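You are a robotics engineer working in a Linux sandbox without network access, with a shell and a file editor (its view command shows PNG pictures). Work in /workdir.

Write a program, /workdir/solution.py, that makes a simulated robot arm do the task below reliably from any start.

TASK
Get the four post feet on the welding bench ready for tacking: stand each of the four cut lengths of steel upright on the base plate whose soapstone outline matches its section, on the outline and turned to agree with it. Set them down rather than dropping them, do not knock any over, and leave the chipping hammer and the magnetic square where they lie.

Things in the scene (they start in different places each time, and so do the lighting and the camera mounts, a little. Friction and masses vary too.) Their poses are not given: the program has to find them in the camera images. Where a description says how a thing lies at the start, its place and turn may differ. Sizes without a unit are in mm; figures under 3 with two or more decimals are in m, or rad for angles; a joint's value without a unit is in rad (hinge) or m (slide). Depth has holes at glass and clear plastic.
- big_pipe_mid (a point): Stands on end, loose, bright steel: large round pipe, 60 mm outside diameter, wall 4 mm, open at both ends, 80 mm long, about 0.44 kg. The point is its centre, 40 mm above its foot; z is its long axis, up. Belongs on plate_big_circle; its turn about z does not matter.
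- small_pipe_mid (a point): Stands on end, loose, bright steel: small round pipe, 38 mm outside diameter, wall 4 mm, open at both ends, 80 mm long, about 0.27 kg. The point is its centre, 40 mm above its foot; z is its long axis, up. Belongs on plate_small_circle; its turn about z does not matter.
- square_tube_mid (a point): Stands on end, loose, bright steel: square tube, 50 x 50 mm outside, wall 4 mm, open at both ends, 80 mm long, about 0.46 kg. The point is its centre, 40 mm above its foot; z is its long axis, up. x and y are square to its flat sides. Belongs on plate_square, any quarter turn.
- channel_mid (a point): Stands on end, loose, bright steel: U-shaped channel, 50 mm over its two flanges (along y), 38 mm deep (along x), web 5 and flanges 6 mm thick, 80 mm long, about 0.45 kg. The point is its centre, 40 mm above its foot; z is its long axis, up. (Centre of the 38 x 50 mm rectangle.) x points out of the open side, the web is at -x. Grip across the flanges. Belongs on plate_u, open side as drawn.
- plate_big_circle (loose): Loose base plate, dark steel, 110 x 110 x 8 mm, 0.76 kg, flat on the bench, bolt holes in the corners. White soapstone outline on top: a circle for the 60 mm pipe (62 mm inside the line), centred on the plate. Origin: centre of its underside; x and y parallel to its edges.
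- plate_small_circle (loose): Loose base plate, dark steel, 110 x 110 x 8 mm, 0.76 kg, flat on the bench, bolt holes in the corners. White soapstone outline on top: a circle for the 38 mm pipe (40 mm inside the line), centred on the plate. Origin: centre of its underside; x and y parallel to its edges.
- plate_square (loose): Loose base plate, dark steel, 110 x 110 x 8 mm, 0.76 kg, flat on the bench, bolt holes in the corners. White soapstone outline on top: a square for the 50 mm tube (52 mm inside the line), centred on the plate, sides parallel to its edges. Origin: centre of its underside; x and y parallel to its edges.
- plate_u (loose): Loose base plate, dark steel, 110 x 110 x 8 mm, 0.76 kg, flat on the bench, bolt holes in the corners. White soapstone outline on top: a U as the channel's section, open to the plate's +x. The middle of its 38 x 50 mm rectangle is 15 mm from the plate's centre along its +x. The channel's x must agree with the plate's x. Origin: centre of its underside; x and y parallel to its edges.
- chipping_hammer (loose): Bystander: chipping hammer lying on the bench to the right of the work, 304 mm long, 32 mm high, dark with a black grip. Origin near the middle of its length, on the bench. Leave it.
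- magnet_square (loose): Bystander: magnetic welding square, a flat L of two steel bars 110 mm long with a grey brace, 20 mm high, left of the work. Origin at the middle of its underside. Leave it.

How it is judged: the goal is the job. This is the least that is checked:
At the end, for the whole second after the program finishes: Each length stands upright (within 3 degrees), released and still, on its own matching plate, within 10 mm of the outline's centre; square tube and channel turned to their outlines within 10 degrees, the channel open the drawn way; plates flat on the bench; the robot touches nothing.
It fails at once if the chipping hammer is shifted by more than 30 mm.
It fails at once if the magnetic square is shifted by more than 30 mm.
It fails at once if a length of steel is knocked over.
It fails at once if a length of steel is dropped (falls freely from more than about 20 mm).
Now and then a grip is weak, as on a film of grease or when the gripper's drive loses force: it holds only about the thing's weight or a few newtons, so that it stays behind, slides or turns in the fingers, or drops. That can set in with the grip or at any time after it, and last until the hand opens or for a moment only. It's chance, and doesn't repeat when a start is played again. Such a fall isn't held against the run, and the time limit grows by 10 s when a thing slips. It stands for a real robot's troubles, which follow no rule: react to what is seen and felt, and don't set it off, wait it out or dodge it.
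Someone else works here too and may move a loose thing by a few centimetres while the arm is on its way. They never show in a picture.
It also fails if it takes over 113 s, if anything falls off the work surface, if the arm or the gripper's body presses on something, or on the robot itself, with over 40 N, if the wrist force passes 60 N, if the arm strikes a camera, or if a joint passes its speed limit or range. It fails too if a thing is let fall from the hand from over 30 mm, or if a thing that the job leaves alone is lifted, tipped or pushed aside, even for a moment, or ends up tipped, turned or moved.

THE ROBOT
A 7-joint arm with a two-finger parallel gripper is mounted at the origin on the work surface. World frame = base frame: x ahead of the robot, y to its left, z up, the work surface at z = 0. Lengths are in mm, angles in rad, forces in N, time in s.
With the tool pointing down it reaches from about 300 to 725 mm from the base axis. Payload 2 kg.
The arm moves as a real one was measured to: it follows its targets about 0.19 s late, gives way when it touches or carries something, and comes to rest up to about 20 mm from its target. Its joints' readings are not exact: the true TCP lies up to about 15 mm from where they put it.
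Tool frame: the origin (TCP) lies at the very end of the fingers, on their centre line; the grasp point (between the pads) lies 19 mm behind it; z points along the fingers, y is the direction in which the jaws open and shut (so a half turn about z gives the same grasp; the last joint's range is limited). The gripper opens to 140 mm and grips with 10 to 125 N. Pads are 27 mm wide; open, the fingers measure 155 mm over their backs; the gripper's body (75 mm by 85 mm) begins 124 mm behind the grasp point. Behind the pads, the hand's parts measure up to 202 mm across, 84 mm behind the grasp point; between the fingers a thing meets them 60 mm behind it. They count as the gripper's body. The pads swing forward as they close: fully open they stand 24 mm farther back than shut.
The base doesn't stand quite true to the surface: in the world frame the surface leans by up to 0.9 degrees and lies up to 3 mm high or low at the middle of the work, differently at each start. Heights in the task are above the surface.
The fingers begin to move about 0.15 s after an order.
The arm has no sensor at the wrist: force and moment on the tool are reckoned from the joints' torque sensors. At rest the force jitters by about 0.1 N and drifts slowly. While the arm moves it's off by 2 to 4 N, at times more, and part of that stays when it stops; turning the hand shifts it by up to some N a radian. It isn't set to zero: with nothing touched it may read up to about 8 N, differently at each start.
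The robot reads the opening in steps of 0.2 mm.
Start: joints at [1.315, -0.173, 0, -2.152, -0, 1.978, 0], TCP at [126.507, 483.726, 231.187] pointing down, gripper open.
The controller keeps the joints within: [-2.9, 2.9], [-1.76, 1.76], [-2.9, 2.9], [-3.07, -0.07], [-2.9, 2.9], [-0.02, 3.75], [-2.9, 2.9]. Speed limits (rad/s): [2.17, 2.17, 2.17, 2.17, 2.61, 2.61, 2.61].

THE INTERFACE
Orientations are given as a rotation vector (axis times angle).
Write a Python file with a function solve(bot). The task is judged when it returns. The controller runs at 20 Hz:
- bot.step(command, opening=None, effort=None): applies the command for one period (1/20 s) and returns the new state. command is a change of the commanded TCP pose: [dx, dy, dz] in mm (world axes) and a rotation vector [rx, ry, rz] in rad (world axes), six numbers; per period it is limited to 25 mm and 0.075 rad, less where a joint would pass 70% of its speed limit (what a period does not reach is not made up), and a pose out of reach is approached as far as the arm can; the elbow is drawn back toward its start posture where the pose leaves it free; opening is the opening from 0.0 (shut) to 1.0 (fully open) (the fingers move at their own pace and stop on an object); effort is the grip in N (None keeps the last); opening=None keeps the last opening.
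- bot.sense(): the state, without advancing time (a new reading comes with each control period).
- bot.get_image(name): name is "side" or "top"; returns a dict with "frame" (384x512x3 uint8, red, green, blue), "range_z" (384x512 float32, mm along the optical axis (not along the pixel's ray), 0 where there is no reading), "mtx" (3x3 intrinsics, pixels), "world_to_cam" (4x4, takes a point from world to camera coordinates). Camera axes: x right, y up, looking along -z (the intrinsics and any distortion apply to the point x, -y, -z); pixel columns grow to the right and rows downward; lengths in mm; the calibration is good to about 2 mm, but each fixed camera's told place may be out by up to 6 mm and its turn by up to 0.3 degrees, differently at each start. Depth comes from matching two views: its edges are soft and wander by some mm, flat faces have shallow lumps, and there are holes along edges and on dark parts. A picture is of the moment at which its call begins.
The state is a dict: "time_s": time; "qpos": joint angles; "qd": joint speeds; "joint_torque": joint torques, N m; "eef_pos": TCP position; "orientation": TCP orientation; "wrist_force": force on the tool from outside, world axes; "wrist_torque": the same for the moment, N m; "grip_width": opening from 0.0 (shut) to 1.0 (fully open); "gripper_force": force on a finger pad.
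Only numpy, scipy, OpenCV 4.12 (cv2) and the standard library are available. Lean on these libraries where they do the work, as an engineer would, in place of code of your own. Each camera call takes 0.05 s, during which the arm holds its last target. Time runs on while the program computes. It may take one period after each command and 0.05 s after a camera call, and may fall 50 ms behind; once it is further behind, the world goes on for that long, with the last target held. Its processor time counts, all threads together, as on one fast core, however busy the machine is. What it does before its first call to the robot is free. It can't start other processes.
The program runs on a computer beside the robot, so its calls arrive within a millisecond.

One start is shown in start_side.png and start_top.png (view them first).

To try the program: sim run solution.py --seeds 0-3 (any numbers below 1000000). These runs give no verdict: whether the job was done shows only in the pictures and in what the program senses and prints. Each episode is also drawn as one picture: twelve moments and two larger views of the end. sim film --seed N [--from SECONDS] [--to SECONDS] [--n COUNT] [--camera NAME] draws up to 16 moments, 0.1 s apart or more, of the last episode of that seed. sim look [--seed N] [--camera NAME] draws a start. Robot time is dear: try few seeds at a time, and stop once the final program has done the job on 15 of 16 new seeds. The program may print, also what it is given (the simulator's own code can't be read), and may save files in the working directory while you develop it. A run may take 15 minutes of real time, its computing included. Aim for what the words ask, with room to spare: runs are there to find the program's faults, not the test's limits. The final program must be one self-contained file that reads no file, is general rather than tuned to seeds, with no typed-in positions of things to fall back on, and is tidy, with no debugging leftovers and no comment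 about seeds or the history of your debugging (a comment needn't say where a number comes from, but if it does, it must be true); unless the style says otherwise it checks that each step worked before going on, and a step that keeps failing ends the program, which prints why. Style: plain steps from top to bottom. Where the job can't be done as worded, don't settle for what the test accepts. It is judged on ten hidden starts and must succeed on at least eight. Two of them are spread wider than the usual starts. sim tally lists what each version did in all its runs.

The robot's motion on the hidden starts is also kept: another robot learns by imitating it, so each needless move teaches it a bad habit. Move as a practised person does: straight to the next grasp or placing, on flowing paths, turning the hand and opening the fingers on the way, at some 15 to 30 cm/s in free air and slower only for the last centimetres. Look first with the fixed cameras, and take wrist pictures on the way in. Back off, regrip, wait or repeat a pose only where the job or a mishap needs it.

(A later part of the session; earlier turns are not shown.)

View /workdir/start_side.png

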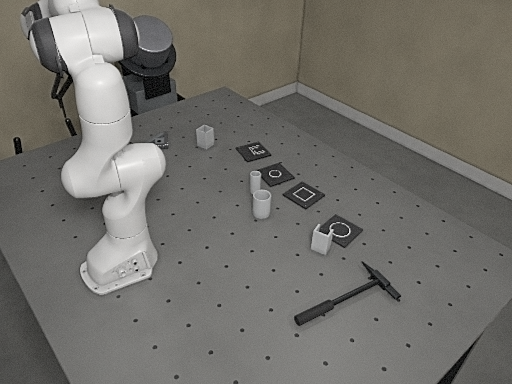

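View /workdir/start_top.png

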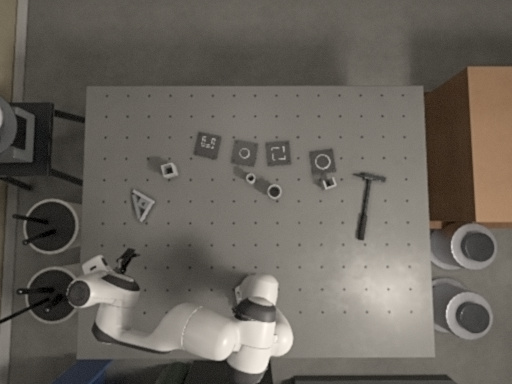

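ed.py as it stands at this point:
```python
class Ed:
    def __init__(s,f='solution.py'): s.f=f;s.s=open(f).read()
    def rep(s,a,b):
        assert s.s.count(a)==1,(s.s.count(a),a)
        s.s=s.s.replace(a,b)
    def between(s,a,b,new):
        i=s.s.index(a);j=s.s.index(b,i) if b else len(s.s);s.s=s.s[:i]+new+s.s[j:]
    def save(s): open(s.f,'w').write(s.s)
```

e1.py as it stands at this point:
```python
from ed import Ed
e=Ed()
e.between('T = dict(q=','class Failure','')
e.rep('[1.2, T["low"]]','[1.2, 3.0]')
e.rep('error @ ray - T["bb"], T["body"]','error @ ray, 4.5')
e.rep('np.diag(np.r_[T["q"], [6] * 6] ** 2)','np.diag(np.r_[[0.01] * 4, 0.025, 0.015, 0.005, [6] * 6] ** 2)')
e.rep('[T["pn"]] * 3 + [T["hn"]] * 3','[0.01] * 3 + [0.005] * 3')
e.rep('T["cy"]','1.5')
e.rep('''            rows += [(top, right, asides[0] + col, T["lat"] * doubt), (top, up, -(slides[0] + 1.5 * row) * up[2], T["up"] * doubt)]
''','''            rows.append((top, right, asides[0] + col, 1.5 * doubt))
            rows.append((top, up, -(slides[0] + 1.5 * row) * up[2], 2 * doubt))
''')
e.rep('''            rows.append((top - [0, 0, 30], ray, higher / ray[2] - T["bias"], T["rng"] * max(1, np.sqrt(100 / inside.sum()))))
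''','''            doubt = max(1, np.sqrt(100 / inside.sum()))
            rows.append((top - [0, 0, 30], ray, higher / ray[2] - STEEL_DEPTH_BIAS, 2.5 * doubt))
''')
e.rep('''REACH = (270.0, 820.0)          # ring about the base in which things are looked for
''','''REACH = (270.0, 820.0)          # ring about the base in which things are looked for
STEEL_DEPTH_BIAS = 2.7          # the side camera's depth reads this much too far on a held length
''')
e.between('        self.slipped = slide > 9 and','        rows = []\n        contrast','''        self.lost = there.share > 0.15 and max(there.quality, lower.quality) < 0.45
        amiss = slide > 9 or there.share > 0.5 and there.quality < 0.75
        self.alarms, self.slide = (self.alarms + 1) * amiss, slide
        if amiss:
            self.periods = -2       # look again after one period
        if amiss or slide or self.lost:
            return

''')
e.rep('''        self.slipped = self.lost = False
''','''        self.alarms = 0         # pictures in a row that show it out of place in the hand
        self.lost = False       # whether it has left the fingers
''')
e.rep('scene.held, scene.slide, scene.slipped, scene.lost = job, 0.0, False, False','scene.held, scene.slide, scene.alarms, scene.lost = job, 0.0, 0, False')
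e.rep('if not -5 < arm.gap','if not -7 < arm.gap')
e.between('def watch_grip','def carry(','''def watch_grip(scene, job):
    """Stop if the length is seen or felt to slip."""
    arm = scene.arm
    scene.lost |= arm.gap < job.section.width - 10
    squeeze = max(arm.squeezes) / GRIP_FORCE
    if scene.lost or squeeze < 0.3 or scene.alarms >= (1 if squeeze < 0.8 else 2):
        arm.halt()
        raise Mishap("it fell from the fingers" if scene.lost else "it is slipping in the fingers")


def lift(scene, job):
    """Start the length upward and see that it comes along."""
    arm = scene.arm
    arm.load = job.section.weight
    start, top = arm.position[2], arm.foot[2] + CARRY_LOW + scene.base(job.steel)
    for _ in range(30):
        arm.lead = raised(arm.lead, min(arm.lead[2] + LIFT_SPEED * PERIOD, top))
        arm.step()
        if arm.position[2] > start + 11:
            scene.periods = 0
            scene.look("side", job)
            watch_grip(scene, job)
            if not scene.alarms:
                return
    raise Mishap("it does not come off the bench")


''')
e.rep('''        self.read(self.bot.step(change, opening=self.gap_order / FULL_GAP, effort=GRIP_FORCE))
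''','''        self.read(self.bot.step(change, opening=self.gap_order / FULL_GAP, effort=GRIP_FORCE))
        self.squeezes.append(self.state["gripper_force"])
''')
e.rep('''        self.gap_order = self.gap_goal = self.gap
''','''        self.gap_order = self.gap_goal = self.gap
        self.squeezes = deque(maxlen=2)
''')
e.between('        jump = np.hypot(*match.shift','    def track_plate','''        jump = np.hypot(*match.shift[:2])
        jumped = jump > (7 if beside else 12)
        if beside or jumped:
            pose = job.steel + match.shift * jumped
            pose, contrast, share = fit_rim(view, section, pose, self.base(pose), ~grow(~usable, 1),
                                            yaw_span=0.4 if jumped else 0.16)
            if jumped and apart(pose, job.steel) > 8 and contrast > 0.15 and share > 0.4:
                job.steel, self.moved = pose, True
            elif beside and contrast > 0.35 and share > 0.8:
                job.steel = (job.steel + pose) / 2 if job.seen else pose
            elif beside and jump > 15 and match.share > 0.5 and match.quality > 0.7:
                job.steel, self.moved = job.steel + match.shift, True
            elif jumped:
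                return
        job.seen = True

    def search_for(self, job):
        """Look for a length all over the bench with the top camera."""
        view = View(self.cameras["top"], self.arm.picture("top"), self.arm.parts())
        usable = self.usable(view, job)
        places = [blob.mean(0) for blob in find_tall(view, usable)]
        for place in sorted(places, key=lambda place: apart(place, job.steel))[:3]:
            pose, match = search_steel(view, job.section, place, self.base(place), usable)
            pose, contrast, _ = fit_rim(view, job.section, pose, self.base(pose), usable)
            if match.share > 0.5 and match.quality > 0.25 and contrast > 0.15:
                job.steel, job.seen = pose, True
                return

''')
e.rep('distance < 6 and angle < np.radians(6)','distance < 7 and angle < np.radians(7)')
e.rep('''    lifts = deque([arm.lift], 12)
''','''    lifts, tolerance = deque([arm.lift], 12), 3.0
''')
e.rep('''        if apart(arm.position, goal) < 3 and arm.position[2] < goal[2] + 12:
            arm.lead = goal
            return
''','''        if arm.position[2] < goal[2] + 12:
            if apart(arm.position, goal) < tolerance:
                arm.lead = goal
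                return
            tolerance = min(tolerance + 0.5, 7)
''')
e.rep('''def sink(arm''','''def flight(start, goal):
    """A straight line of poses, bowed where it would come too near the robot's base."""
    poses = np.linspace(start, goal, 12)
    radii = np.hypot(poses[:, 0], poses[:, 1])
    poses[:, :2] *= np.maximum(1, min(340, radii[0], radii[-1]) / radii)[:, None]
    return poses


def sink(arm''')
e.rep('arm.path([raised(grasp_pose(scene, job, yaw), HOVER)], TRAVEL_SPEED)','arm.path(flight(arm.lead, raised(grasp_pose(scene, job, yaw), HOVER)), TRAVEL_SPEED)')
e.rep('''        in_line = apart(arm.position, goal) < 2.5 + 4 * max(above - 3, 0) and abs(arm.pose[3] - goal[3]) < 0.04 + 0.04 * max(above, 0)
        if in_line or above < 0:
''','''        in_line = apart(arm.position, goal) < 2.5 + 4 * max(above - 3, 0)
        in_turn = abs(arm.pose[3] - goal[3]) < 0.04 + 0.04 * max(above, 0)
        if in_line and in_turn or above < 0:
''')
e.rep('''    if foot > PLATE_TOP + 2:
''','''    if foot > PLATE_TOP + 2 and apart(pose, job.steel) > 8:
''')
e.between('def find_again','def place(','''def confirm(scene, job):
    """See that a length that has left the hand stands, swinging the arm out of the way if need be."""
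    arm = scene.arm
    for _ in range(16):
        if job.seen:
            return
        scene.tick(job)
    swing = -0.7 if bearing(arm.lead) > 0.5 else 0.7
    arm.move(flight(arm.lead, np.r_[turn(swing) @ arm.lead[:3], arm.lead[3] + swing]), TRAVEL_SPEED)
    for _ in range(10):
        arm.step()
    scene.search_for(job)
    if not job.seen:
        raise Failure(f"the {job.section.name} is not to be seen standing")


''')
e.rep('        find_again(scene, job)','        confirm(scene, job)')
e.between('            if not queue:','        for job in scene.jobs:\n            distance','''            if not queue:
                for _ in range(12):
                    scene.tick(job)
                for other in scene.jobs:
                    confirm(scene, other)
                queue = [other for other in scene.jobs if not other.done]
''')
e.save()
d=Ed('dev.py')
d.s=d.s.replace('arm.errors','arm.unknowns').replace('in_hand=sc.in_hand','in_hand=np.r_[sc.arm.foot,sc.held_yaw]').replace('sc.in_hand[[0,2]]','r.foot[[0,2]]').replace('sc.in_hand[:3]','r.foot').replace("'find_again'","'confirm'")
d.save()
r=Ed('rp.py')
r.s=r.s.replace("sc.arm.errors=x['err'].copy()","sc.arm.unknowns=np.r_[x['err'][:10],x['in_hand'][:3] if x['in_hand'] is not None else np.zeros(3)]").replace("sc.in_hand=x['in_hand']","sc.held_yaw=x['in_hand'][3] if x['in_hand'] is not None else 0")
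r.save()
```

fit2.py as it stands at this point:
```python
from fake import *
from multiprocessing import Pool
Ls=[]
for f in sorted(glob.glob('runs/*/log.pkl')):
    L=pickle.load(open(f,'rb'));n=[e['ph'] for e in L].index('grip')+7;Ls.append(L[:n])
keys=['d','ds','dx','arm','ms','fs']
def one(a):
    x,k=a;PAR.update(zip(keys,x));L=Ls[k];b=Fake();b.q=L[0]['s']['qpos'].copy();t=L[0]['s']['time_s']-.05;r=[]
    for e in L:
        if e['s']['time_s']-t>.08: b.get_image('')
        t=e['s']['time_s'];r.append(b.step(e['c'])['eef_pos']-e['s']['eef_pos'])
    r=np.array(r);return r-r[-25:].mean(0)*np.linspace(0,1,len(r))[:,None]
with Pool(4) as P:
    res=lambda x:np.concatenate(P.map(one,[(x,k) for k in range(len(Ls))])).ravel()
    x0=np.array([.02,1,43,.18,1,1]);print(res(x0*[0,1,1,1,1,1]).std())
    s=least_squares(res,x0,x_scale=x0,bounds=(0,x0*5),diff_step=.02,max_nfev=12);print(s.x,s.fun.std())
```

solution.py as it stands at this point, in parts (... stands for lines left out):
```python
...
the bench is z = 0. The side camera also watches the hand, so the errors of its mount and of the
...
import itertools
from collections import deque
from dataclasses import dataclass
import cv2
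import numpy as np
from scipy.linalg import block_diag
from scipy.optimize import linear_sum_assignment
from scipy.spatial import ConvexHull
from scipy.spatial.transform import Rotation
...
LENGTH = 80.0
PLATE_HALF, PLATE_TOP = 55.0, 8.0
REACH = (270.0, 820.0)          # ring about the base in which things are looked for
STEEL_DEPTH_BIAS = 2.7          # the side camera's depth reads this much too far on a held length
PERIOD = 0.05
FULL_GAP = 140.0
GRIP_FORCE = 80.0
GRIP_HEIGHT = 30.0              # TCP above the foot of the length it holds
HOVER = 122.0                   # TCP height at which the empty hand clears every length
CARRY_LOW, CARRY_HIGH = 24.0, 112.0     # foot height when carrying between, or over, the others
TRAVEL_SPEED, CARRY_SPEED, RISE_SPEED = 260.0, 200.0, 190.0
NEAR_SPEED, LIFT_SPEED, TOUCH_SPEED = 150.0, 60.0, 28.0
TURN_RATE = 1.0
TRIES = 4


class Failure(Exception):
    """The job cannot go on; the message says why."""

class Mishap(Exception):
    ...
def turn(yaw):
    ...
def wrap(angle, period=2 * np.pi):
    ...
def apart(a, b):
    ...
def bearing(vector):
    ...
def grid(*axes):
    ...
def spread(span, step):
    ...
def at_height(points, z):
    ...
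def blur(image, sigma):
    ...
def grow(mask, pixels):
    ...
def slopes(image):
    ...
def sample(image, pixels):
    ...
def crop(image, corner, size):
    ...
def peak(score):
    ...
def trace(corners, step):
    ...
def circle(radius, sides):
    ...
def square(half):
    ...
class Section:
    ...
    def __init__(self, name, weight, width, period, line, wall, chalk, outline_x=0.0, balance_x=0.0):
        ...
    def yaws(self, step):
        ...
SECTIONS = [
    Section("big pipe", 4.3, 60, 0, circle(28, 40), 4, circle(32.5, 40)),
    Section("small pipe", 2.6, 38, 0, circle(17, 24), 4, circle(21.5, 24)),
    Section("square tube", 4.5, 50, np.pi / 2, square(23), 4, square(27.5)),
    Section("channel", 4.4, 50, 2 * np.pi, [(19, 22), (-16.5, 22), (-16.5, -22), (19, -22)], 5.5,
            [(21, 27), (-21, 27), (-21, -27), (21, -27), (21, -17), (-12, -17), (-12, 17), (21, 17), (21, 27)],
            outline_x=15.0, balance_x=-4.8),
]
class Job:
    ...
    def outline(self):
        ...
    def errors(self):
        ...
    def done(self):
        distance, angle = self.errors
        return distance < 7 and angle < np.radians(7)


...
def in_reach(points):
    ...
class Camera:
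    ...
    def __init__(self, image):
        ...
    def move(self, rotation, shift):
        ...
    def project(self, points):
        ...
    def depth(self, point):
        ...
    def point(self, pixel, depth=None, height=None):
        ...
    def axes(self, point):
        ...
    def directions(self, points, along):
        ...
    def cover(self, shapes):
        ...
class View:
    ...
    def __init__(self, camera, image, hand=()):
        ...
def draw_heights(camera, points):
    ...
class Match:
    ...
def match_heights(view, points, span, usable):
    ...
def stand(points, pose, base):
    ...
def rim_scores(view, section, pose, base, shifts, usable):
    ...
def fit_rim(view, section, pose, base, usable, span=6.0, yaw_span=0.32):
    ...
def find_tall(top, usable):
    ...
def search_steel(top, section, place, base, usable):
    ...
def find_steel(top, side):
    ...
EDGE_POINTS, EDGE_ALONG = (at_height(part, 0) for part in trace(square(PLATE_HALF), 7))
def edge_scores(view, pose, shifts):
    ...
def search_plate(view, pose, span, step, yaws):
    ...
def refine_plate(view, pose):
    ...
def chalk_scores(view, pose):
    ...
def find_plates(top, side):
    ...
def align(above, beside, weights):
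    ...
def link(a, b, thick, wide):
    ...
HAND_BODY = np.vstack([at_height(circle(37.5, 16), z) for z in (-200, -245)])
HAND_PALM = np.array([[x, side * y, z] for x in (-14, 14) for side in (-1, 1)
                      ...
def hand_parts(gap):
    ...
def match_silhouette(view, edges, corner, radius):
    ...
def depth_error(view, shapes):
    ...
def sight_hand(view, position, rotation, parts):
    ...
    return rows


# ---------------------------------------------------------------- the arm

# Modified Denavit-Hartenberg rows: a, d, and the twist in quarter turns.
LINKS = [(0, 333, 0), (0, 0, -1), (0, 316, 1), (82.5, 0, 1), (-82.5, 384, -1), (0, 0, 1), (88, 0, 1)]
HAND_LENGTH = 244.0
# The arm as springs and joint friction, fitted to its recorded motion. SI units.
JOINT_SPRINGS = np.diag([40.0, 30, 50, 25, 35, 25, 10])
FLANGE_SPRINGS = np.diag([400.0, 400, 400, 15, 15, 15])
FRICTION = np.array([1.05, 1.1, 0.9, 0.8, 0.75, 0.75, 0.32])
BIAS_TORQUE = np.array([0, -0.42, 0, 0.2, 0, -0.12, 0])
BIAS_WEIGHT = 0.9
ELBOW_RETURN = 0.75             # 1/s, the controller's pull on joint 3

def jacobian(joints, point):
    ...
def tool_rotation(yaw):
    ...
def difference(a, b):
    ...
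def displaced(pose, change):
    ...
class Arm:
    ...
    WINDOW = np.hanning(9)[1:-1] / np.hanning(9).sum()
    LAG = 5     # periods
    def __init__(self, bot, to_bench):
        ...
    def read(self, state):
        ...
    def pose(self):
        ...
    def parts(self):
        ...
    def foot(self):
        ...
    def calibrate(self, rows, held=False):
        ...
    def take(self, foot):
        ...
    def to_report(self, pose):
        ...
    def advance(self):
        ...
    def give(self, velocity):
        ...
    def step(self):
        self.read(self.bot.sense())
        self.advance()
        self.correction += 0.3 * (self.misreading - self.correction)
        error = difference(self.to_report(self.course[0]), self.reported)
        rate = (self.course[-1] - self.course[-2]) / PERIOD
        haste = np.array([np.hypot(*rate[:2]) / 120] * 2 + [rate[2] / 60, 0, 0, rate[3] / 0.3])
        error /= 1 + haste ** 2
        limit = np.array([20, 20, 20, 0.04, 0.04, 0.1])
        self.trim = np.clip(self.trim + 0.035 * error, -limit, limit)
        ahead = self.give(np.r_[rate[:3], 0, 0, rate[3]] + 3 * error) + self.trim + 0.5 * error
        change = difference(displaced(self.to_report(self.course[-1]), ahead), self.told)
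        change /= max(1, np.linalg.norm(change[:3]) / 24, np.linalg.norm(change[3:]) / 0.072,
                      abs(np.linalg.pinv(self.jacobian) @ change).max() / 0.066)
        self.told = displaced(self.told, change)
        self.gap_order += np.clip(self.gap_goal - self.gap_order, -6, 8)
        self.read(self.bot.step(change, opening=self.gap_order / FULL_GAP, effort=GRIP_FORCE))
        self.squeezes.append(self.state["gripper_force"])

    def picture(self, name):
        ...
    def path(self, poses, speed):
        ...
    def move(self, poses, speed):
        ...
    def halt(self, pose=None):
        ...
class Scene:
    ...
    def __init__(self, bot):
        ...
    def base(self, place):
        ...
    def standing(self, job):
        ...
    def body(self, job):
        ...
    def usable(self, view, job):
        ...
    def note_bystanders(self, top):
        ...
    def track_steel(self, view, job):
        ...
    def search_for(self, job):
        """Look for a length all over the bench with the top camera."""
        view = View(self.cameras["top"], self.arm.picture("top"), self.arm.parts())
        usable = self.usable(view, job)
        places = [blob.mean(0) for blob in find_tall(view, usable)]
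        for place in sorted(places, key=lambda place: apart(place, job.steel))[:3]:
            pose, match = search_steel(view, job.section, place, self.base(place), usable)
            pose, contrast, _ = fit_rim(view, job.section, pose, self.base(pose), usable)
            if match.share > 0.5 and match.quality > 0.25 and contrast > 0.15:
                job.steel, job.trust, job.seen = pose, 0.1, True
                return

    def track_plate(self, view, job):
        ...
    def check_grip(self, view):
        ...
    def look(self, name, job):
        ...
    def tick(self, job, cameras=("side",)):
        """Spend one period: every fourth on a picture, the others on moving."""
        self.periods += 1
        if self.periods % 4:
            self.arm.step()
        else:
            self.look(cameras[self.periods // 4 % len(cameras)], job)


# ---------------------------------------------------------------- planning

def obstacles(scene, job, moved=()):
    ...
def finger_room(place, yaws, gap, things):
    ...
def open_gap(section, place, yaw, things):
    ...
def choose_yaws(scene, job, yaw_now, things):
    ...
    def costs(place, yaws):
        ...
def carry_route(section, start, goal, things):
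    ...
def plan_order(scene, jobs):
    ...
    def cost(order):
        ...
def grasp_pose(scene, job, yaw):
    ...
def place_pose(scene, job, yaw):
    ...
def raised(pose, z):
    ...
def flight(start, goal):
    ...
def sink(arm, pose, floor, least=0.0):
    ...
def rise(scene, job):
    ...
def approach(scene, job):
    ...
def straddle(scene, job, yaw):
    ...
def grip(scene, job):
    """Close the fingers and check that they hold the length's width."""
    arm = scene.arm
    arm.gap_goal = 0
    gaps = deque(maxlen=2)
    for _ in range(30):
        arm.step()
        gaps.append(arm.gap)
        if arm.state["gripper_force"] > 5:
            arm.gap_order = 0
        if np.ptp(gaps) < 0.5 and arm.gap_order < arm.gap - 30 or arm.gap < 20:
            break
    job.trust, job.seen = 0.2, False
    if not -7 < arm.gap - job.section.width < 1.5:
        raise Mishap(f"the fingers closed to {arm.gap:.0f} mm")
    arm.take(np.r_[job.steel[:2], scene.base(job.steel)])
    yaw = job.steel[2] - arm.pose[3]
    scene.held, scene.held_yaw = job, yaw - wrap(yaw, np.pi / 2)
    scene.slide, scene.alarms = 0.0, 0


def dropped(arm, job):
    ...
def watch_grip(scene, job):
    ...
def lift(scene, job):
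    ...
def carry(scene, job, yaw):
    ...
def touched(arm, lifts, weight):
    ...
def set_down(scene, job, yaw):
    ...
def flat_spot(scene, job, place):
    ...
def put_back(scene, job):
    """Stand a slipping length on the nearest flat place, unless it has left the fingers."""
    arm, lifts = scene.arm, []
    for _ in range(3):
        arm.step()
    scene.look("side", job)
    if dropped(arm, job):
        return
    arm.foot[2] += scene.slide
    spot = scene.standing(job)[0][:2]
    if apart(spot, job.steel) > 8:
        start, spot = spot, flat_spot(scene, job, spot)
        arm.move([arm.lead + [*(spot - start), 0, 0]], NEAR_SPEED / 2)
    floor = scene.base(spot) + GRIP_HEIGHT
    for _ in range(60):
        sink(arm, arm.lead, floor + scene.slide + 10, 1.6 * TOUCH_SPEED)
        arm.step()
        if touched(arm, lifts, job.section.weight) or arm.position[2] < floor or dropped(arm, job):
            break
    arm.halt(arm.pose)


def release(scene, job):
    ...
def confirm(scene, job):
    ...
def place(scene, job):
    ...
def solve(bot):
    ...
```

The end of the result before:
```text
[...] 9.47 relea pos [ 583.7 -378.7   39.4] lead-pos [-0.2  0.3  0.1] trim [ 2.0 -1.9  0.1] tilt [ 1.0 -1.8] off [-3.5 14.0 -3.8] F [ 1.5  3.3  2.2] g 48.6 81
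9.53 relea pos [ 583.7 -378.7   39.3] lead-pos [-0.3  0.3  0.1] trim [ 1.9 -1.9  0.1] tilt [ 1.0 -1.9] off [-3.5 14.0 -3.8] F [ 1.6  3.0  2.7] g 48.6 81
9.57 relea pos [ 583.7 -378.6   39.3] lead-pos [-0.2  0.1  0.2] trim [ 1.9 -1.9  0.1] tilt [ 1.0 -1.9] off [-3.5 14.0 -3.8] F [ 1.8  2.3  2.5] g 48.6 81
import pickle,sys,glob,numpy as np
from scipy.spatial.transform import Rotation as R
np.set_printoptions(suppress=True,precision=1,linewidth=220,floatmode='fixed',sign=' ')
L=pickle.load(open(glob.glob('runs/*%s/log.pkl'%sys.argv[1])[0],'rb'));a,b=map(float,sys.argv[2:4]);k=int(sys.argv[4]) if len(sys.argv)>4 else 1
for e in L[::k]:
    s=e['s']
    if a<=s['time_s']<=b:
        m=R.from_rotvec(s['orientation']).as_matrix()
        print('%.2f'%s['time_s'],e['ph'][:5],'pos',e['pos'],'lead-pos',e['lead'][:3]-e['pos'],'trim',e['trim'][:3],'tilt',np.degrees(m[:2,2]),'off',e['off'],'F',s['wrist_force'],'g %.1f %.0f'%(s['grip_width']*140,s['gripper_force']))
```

```bash
cd /workdir && cat > e4.py <<'EOF'
from ed import Ed
e=Ed()
e.rep('TURN_RATE = 1.0','TURN_RATE = 0.9')
e.rep('''        haste = np.array([np.hypot(*rate[:2]) / 120] * 2 + [rate[2] / 60, 0, 0, rate[3] / 0.3])
        error /= 1 + haste ** 2
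''','''        haste = np.array([np.hypot(*rate[:2]) / 120 + abs(rate[3])] * 2 + [rate[2] / 60, 0, 0, rate[3] / 0.3])
        error /= 1 + haste ** 2     # in fast moves the error is mostly lag
''')
e.rep('abs(np.linalg.pinv(self.jacobian) @ change).max() / 0.066)','abs(np.linalg.pinv(self.jacobian) @ change / JOINT_STEPS).max())')
e.rep('''HAND_LENGTH = 244.0
''','''HAND_LENGTH = 244.0
JOINT_STEPS = np.array([0.066] * 4 + [0.082] * 3)       # per period, short of where the controller clips
''')
e.rep('distance < 7 and','distance < 6 and')
e.rep('''        arm.step()
        if arm.position[2] > start + 11:
            scene.periods = 0
            scene.look("side", job)
            watch_grip(scene, job)
            if not scene.alarms:
                return
''','''        arm.step()
        watch_grip(scene, job)
        if arm.position[2] > start + 11:
            scene.periods = 0
            scene.look("side", job)
            if not scene.alarms:
                return
''')
e.rep('''    for _ in range(3):
        arm.step()
    scene.look''','''    for _ in range(3):
        arm.step()
        lifts.append(arm.lift)
    scene.look''')
e.save()
EOF
python3 e4.py; sed -n '/^def grasp_pose/,$p' solution.py; awk 'length>120' solution.py; python3 -m pyflakes solution.py; for n in $(grep -o '^[A-Z_, ]* =' solution.py | tr -d '=,'); do echo -n "$n:$(grep -c "\b$n\b" solution.py) "; done
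```

```text
def grasp_pose(scene, job, yaw):
    """Hand pose on the length's centre of mass, square to its sides, near the given yaw."""
    section = job.section
    if section.period:
        yaw += wrap(job.steel[2] - yaw, min(section.period, np.pi))
    centre = job.steel + turn(job.steel[2]) @ [section.balance_x, 0, 0]
    return np.r_[centre[:2], scene.base(job.steel) + GRIP_HEIGHT, yaw]


def place_pose(scene, job, yaw):
    """Hand pose that stands the held length on its outline, near the given yaw."""
    if job.section.period:
        yaw += wrap(job.plate[2] - scene.held_yaw - yaw, job.section.period)
    return np.r_[np.r_[job.outline[:2], PLATE_TOP] - tool_rotation(yaw) @ scene.arm.foot, yaw]


def raised(pose, z):
    return np.array([pose[0], pose[1], z, pose[3]])


def flight(start, goal):
    """A straight line of poses, bowed where it would come too near the robot's base."""
    poses = np.linspace(start, goal, 12)
    radii = np.hypot(poses[:, 0], poses[:, 1])
    poses[:, :2] *= np.maximum(1, min(340, radii[0], radii[-1]) / radii)[:, None]
    return poses


def sink(arm, pose, floor, least=0.0):
    """Put the lead over the pose and one period lower, slowing as it nears the floor."""
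    speed = np.clip(7 * (arm.lead[2] - floor), least, NEAR_SPEED)
    arm.lead = raised(pose, arm.lead[2] - speed * PERIOD)


def rise(scene, job):
    """Take the open hand straight up, clear of the lengths."""
    for _ in scene.arm.path([raised(scene.arm.lead, max(HOVER, scene.arm.lead[2]))], RISE_SPEED):
        scene.tick(job)


def approach(scene, job):
    """Take the hand above the length, turning and opening it on the way. Returns the yaws to use."""
    arm = scene.arm
    for _ in range(TRIES):
        scene.moved = False
        things = obstacles(scene, job)
        yaw, place_yaw, _ = choose_yaws(scene, job, arm.lead[3], things)
        arm.gap_goal = open_gap(job.section, job.steel, yaw, things)
        for _ in arm.path(flight(arm.lead, raised(grasp_pose(scene, job, yaw), HOVER)), TRAVEL_SPEED):
            scene.tick(job, ("side", "top"))
            if scene.moved:
                break
        else:
            return yaw, place_yaw
    raise Mishap("things keep moving")


def straddle(scene, job, yaw):
    """Lower the open fingers on either side of the length."""
    arm = scene.arm
    lifts, tolerance = deque([arm.lift], 12), 3.0
    for _ in range(70):
        goal = grasp_pose(scene, job, yaw)
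        clearance = arm.lead[2] - goal[2] + GRIP_HEIGHT - LENGTH + 20
        in_line = apart(arm.position, goal) < 6 + 2 * max(clearance, 0) and (arm.sightings >= 3 or clearance > 35)
        if in_line or arm.position[2] < LENGTH - 10:
            sink(arm, goal, goal[2])
        else:
            arm.lead = raised(goal, arm.lead[2])
        scene.tick(job)
        if arm.lift > np.median(lifts) + 10:
            arm.halt(arm.pose)
            raise Mishap("the fingers came down on something")
        if scene.moved:
            scene.moved = False
            things, new_goal = obstacles(scene, job), grasp_pose(scene, job, yaw)
            arm.gap_goal = open_gap(job.section, job.steel, new_goal[3], things)
            too_low = clearance < 22 and apart(new_goal, goal) > 8
            if too_low or finger_room(new_goal, new_goal[3:], arm.gap_goal, things)[0] < 0:
                arm.halt()
                raise Mishap("something was moved under the hand")
        lifts.append(arm.lift)
        if arm.position[2] < goal[2] + 12:
            if apart(arm.position, goal) < tolerance:
                arm.lead = goal
                return
            tolerance = min(tolerance + 0.5, 7)
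    raise Mishap("the hand did not get around it")


def grip(scene, job):
    """Close the fingers and check that they hold the length's width."""
    arm = scene.arm
    arm.gap_goal = 0
    gaps = deque(maxlen=2)
    for _ in range(30):
        arm.step()
        gaps.append(arm.gap)
        if arm.state["gripper_force"] > 5:
            arm.gap_order = 0
        if np.ptp(gaps) < 0.5 and arm.gap_order < arm.gap - 30 or arm.gap < 20:
            break
    job.trust, job.seen = 0.2, False
    if not -7 < arm.gap - job.section.width < 1.5:
        raise Mishap(f"the fingers closed to {arm.gap:.0f} mm")
    arm.take(np.r_[job.steel[:2], scene.base(job.steel)])
    yaw = job.steel[2] - arm.pose[3]
    scene.held, scene.held_yaw = job, yaw - wrap(yaw, np.pi / 2)
    scene.slide, scene.alarms = 0.0, 0


def dropped(arm, job):
    return arm.gap < job.section.width - 10


def watch_grip(scene, job):
    """Stop if the length is felt or seen to slip; the pads' force sags when it slides."""
    arm = scene.arm
    if dropped(arm, job) or max(arm.squeezes) < 0.8 * GRIP_FORCE or scene.alarms >= 2:
        arm.halt()
        raise Mishap("it slipped in the fingers")


def lift(scene, job):
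    """Start the length upward and see that it comes along."""
    arm = scene.arm
    arm.load = job.section.weight
    start, top = arm.position[2], arm.foot[2] + CARRY_LOW + scene.base(job.steel)
    for _ in range(30):
        arm.lead = raised(arm.lead, min(arm.lead[2] + LIFT_SPEED * PERIOD, top))
        arm.step()
        watch_grip(scene, job)
        if arm.position[2] > start + 11:
            scene.periods = 0
            scene.look("side", job)
            if not scene.alarms:
                return
    raise Mishap("it does not come off the bench")


def carry(scene, job, yaw):
    """Take the length above its outline, changing course if something is moved."""
    arm = scene.arm
    for _ in range(TRIES):
        scene.moved = False
        goal = place_pose(scene, job, yaw)
        points, height, _ = carry_route(job.section, arm.lead, goal, obstacles(scene, job))
        route = np.c_[at_height(points, height + arm.foot[2]), np.linspace(arm.lead[3], goal[3], len(points))]
        for _ in arm.path(route, CARRY_SPEED):
            scene.tick(job)
            watch_grip(scene, job)
            if scene.moved:
                break
        else:
            return
    raise Mishap("things keep moving")


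def touched(arm, lifts, weight):
    """Whether something has taken the weight in the hand; lifts are the force readings so far."""
    lifts.append(arm.lift)
    sinking = -(arm.jacobian @ arm.state["qd"])[2]
    return len(lifts) > 3 and arm.lift > np.median(lifts[-12:-2]) + 0.7 * weight + 0.5 and sinking < 12


def set_down(scene, job, yaw):
    """Lower the length onto its outline until the plate takes its weight."""
    arm, lifts = scene.arm, []
    for _ in range(100):
        goal = place_pose(scene, job, yaw)
        above = arm.lead[2] - goal[2]
        in_line = apart(arm.position, goal) < 2.5 + 4 * max(above - 3, 0)
        in_turn = abs(arm.pose[3] - goal[3]) < 0.04 + 0.04 * max(above, 0)
        if in_line and in_turn or above < 0:
            sink(arm, goal, goal[2] + 10, TOUCH_SPEED)
        else:
            arm.lead = raised(goal, arm.lead[2])
        if above > -2:
            scene.tick(job)
        else:
            arm.step()
        watch_grip(scene, job)
        if apart(place_pose(scene, job, yaw), goal) > 8:
            arm.lead = raised(arm.lead, max(arm.lead[2], CARRY_LOW + arm.foot[2]))
            carry(scene, job, yaw)
        if touched(arm, lifts, job.section.weight) and apart(arm.position, goal) < 10:
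            arm.halt(arm.pose)
            if arm.position[2] > goal[2] + 16:
                raise Mishap("it came down on something")
            return
        if arm.position[2] < goal[2] - 6:
            break
    arm.halt()
    raise Mishap("the plate did not take its weight")


def flat_spot(scene, job, place):
    """The nearest free place where the length stands wholly on the bench or wholly on a plate."""
    radius = job.section.radius + 3
    spots = place[:2] + grid(spread(120, 5), spread(120, 5))
    things = obstacles(scene, job)
    bad = (apart(spots[:, None], things) - things[:, 2]).min(1) < radius + 25
    for other in scene.jobs:
        outside = abs((spots - other.plate[:2]) @ turn(other.plate[2])[:2, :2]).max(1) - PLATE_HALF
        bad |= abs(outside) < radius
    return spots[np.argmin(apart(spots, place) + 1e3 * bad)]


def put_back(scene, job):
    """Stand a slipping length on the nearest flat place, unless it has left the fingers."""
    arm, lifts = scene.arm, []
    for _ in range(3):
        arm.step()
        lifts.append(arm.lift)
    scene.look("side", job)
    if dropped(arm, job):
        return
    arm.foot[2] += scene.slide
    spot = scene.standing(job)[0][:2]
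    if apart(spot, job.steel) > 8:
        start, spot = spot, flat_spot(scene, job, spot)
        arm.move([arm.lead + [*(spot - start), 0, 0]], NEAR_SPEED / 2)
    floor = scene.base(spot) + GRIP_HEIGHT
    for _ in range(60):
        sink(arm, arm.lead, floor + scene.slide + 10, 1.6 * TOUCH_SPEED)
        arm.step()
        if touched(arm, lifts, job.section.weight) or arm.position[2] < floor or dropped(arm, job):
            break
    arm.halt(arm.pose)


def release(scene, job):
    """Open the fingers where they are."""
    arm = scene.arm
    job.steel, _ = scene.standing(job)
    scene.held, arm.load = None, 0.0
    arm.gap_order = arm.gap
    arm.gap_goal = open_gap(job.section, job.steel, arm.lead[3], obstacles(scene, job))
    for _ in range(30):
        arm.step()
        if arm.gap > job.section.width + 3 and arm.state["gripper_force"] < 1:
            return
    raise Failure("the fingers do not open")


def confirm(scene, job):
    """See that a length that has left the hand stands, swinging the arm out of the way if need be."""
    arm = scene.arm
    for _ in range(16):
        if job.seen:
            return
        scene.tick(job)
    swing = -0.7 if bearing(arm.lead) > 0.5 else 0.7
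    arm.move(flight(arm.lead, np.r_[turn(swing) @ arm.lead[:3], arm.lead[3] + swing]), TRAVEL_SPEED)
    for _ in range(10):
        arm.step()
    scene.search_for(job)
    if not job.seen:
        raise Failure(f"the {job.section.name} is not to be seen standing")


def place(scene, job):
    """One try at moving a length to its plate; the hand ends up open and clear."""
    try:
        grasp_yaw, place_yaw = approach(scene, job)
        straddle(scene, job, grasp_yaw)
        grip(scene, job)
        lift(scene, job)
        carry(scene, job, place_yaw)
        set_down(scene, job, place_yaw)
        release(scene, job)
        rise(scene, job)
    except Mishap as mishap:
        print(f"{job.section.name}: {mishap}, at {scene.arm.state['time_s']:.1f} s")
        if scene.held:
            put_back(scene, job)
        release(scene, job)
        rise(scene, job)
        confirm(scene, job)


def solve(bot):
    try:
        scene = Scene(bot)
        queue = plan_order(scene, scene.jobs)
        while queue:
            job = queue[0]
            job.tries += 1
            if job.tries > TRIES:
                raise Failure(f"the {job.section.name} is not on its outline after {TRIES} tries")
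            place(scene, job)
            queue = [other for other in queue if not other.done]
            if not queue:
                for _ in range(12):
                    scene.tick(job)
                for other in scene.jobs:
                    confirm(scene, other)
                queue = [other for other in scene.jobs if not other.done]
        for job in scene.jobs:
            distance, angle = job.errors
            print(f"{job.section.name}: {distance:.1f} mm and {np.degrees(angle):.1f} degrees from its outline")
    except Failure as failure:
        print("Stopped:", failure)
LENGTH:10 PLATE_HALF:4 PLATE_TOP:8 REACH:3 STEEL_DEPTH_BIAS:2 PERIOD:5 FULL_GAP:3 GRIP_FORCE:3 GRIP_HEIGHT:4 HOVER:3 CARRY_LOW:5 CARRY_HIGH:4 TRAVEL_SPEED:3 CARRY_SPEED:2 RISE_SPEED:2 NEAR_SPEED:3 LIFT_SPEED:2 TOUCH_SPEED:3 TURN_RATE:2 TRIES:5 SECTIONS:10 EDGE_POINTS:3 EDGE_ALONG:2 HAND_BODY:2 HAND_PALM:2 LINKS:2 HAND_LENGTH:2 JOINT_STEPS:2 JOINT_SPRINGS:2 FLANGE_SPRINGS:2 FRICTION:2 BIAS_TORQUE:2 BIAS_WEIGHT:2 ELBOW_RETURN:2 WINDOW:4 LAG:3
```

```bash
cd /workdir && sed -i 's/match.quality > 0.25 and contrast > 0.15:/match.quality > 0.25 and contrast > 0.3:/' solution.py && python3 - <<'EOF'
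import pickle,glob,numpy as np
for f in sorted(glob.glob('runs/*/log.pkl')):
    L=pickle.load(open(f,'rb'));F=[max(a['s']['gripper_force'],b['s']['gripper_force']) for a,b in zip(L,L[1:]) if b['ph']=='lift'];print(f[5:16],np.sort(F)[:3].round(),end=' | ')
EOF
echo; sim run solution.py --seeds 100-103
```

```text
14193_28131 [78. 78. 78.] | 14195_28137 [78. 78. 78.] | 14213_28136 [79. 79. 79.] | 14215_28138 [60. 66. 70.] | 14430_23585 [76. 76. 76.] | 14435_23592 [78. 78. 78.] | 14438_23587 [79. 79. 79.] | 14445_23589 [78. 78. 78.] | 14564_10218 [78. 78. 78.] | 14570_10883 [78. 78. 78.] | 14571_9719/ [79. 79. 79.] | 14598_12629 [78. 78. 78.] | 15063_28551 [78. 78. 78.] | 15281_1827/ [78. 78. 78.] | 15424_9489/ [78. 78. 78.] | 15440_9483/ [79. 79. 79.] | 15467_9486/ [19. 21. 22.] | 15495_9484/ [20. 22. 23.] | 
seed 100: ran (33.69 s, 0.29 s of it while the program computed)
  peaks (forces smoothed over 0.04 s; joint_speed as a share of its limit): {'wrist_N': 7.17, 'joint_speed': 0.42}
  printed:
    big pipe: it slipped in the fingers, at 10.9 s
    big pipe: 1.8 mm and 0.0 degrees from its outline
    small pipe: 1.5 mm and 0.0 degrees from its outline
    square tube: 1.3 mm and 3.2 degrees from its outline
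    channel: 4.0 mm and 0.1 degrees from its outline
seed 101: ran (31.94 s, 0.34 s of it while the program computed)
  peaks (forces smoothed over 0.04 s; joint_speed as a share of its limit): {'wrist_N': 9.06, 'joint_speed': 0.42}
  printed:
    big pipe: 0.9 mm and 0.0 degrees from its outline
    small pipe: 2.5 mm and 0.0 degrees from its outline
    square tube: 0.9 mm and 0.8 degrees from its outline
    channel: 5.8 mm and 0.5 degrees from its outline
seed 102: ran (32.62 s, 0.33 s of it while the program computed)
  peaks (forces smoothed over 0.04 s; joint_speed as a share of its limit): {'wrist_N': 7.73, 'joint_speed': 0.49}; upsets: ['big_pipe was moved 26 mm at 2.0 s']
  printed:
    big pipe: 1.9 mm and 0.0 degrees from its outline
    small pipe: 2.2 mm and 0.0 degrees from its outline
    square tube: 1.8 mm and 0.4 degrees from its outline
    channel: 2.5 mm and 1.7 degrees from its outline
seed 103: ran (33.21 s, 0.31 s of it while the program computed)
  peaks (forces smoothed over 0.04 s; joint_speed as a share of its limit): {'wrist_N': 7.84, 'joint_speed': 0.39}; upsets: ['big_pipe was moved 18 mm at 3.0 s']
  printed:
    big pipe: 1.6 mm and 0.0 degrees from its outline
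    small pipe: 3.2 mm and 0.0 degrees from its outline
    square tube: 3.0 mm and 0.6 degrees from its outline
    channel: 3.0 mm and 0.3 degrees from its outline
seed 100 drawn, picture: /workdir/pics/film_30_100.png
seed 101 drawn, picture: /workdir/pics/film_30_101.png
seed 102 drawn, picture: /workdir/pics/film_30_102.png
seed 103 drawn, picture: /workdir/pics/film_30_103.png
4 run
```

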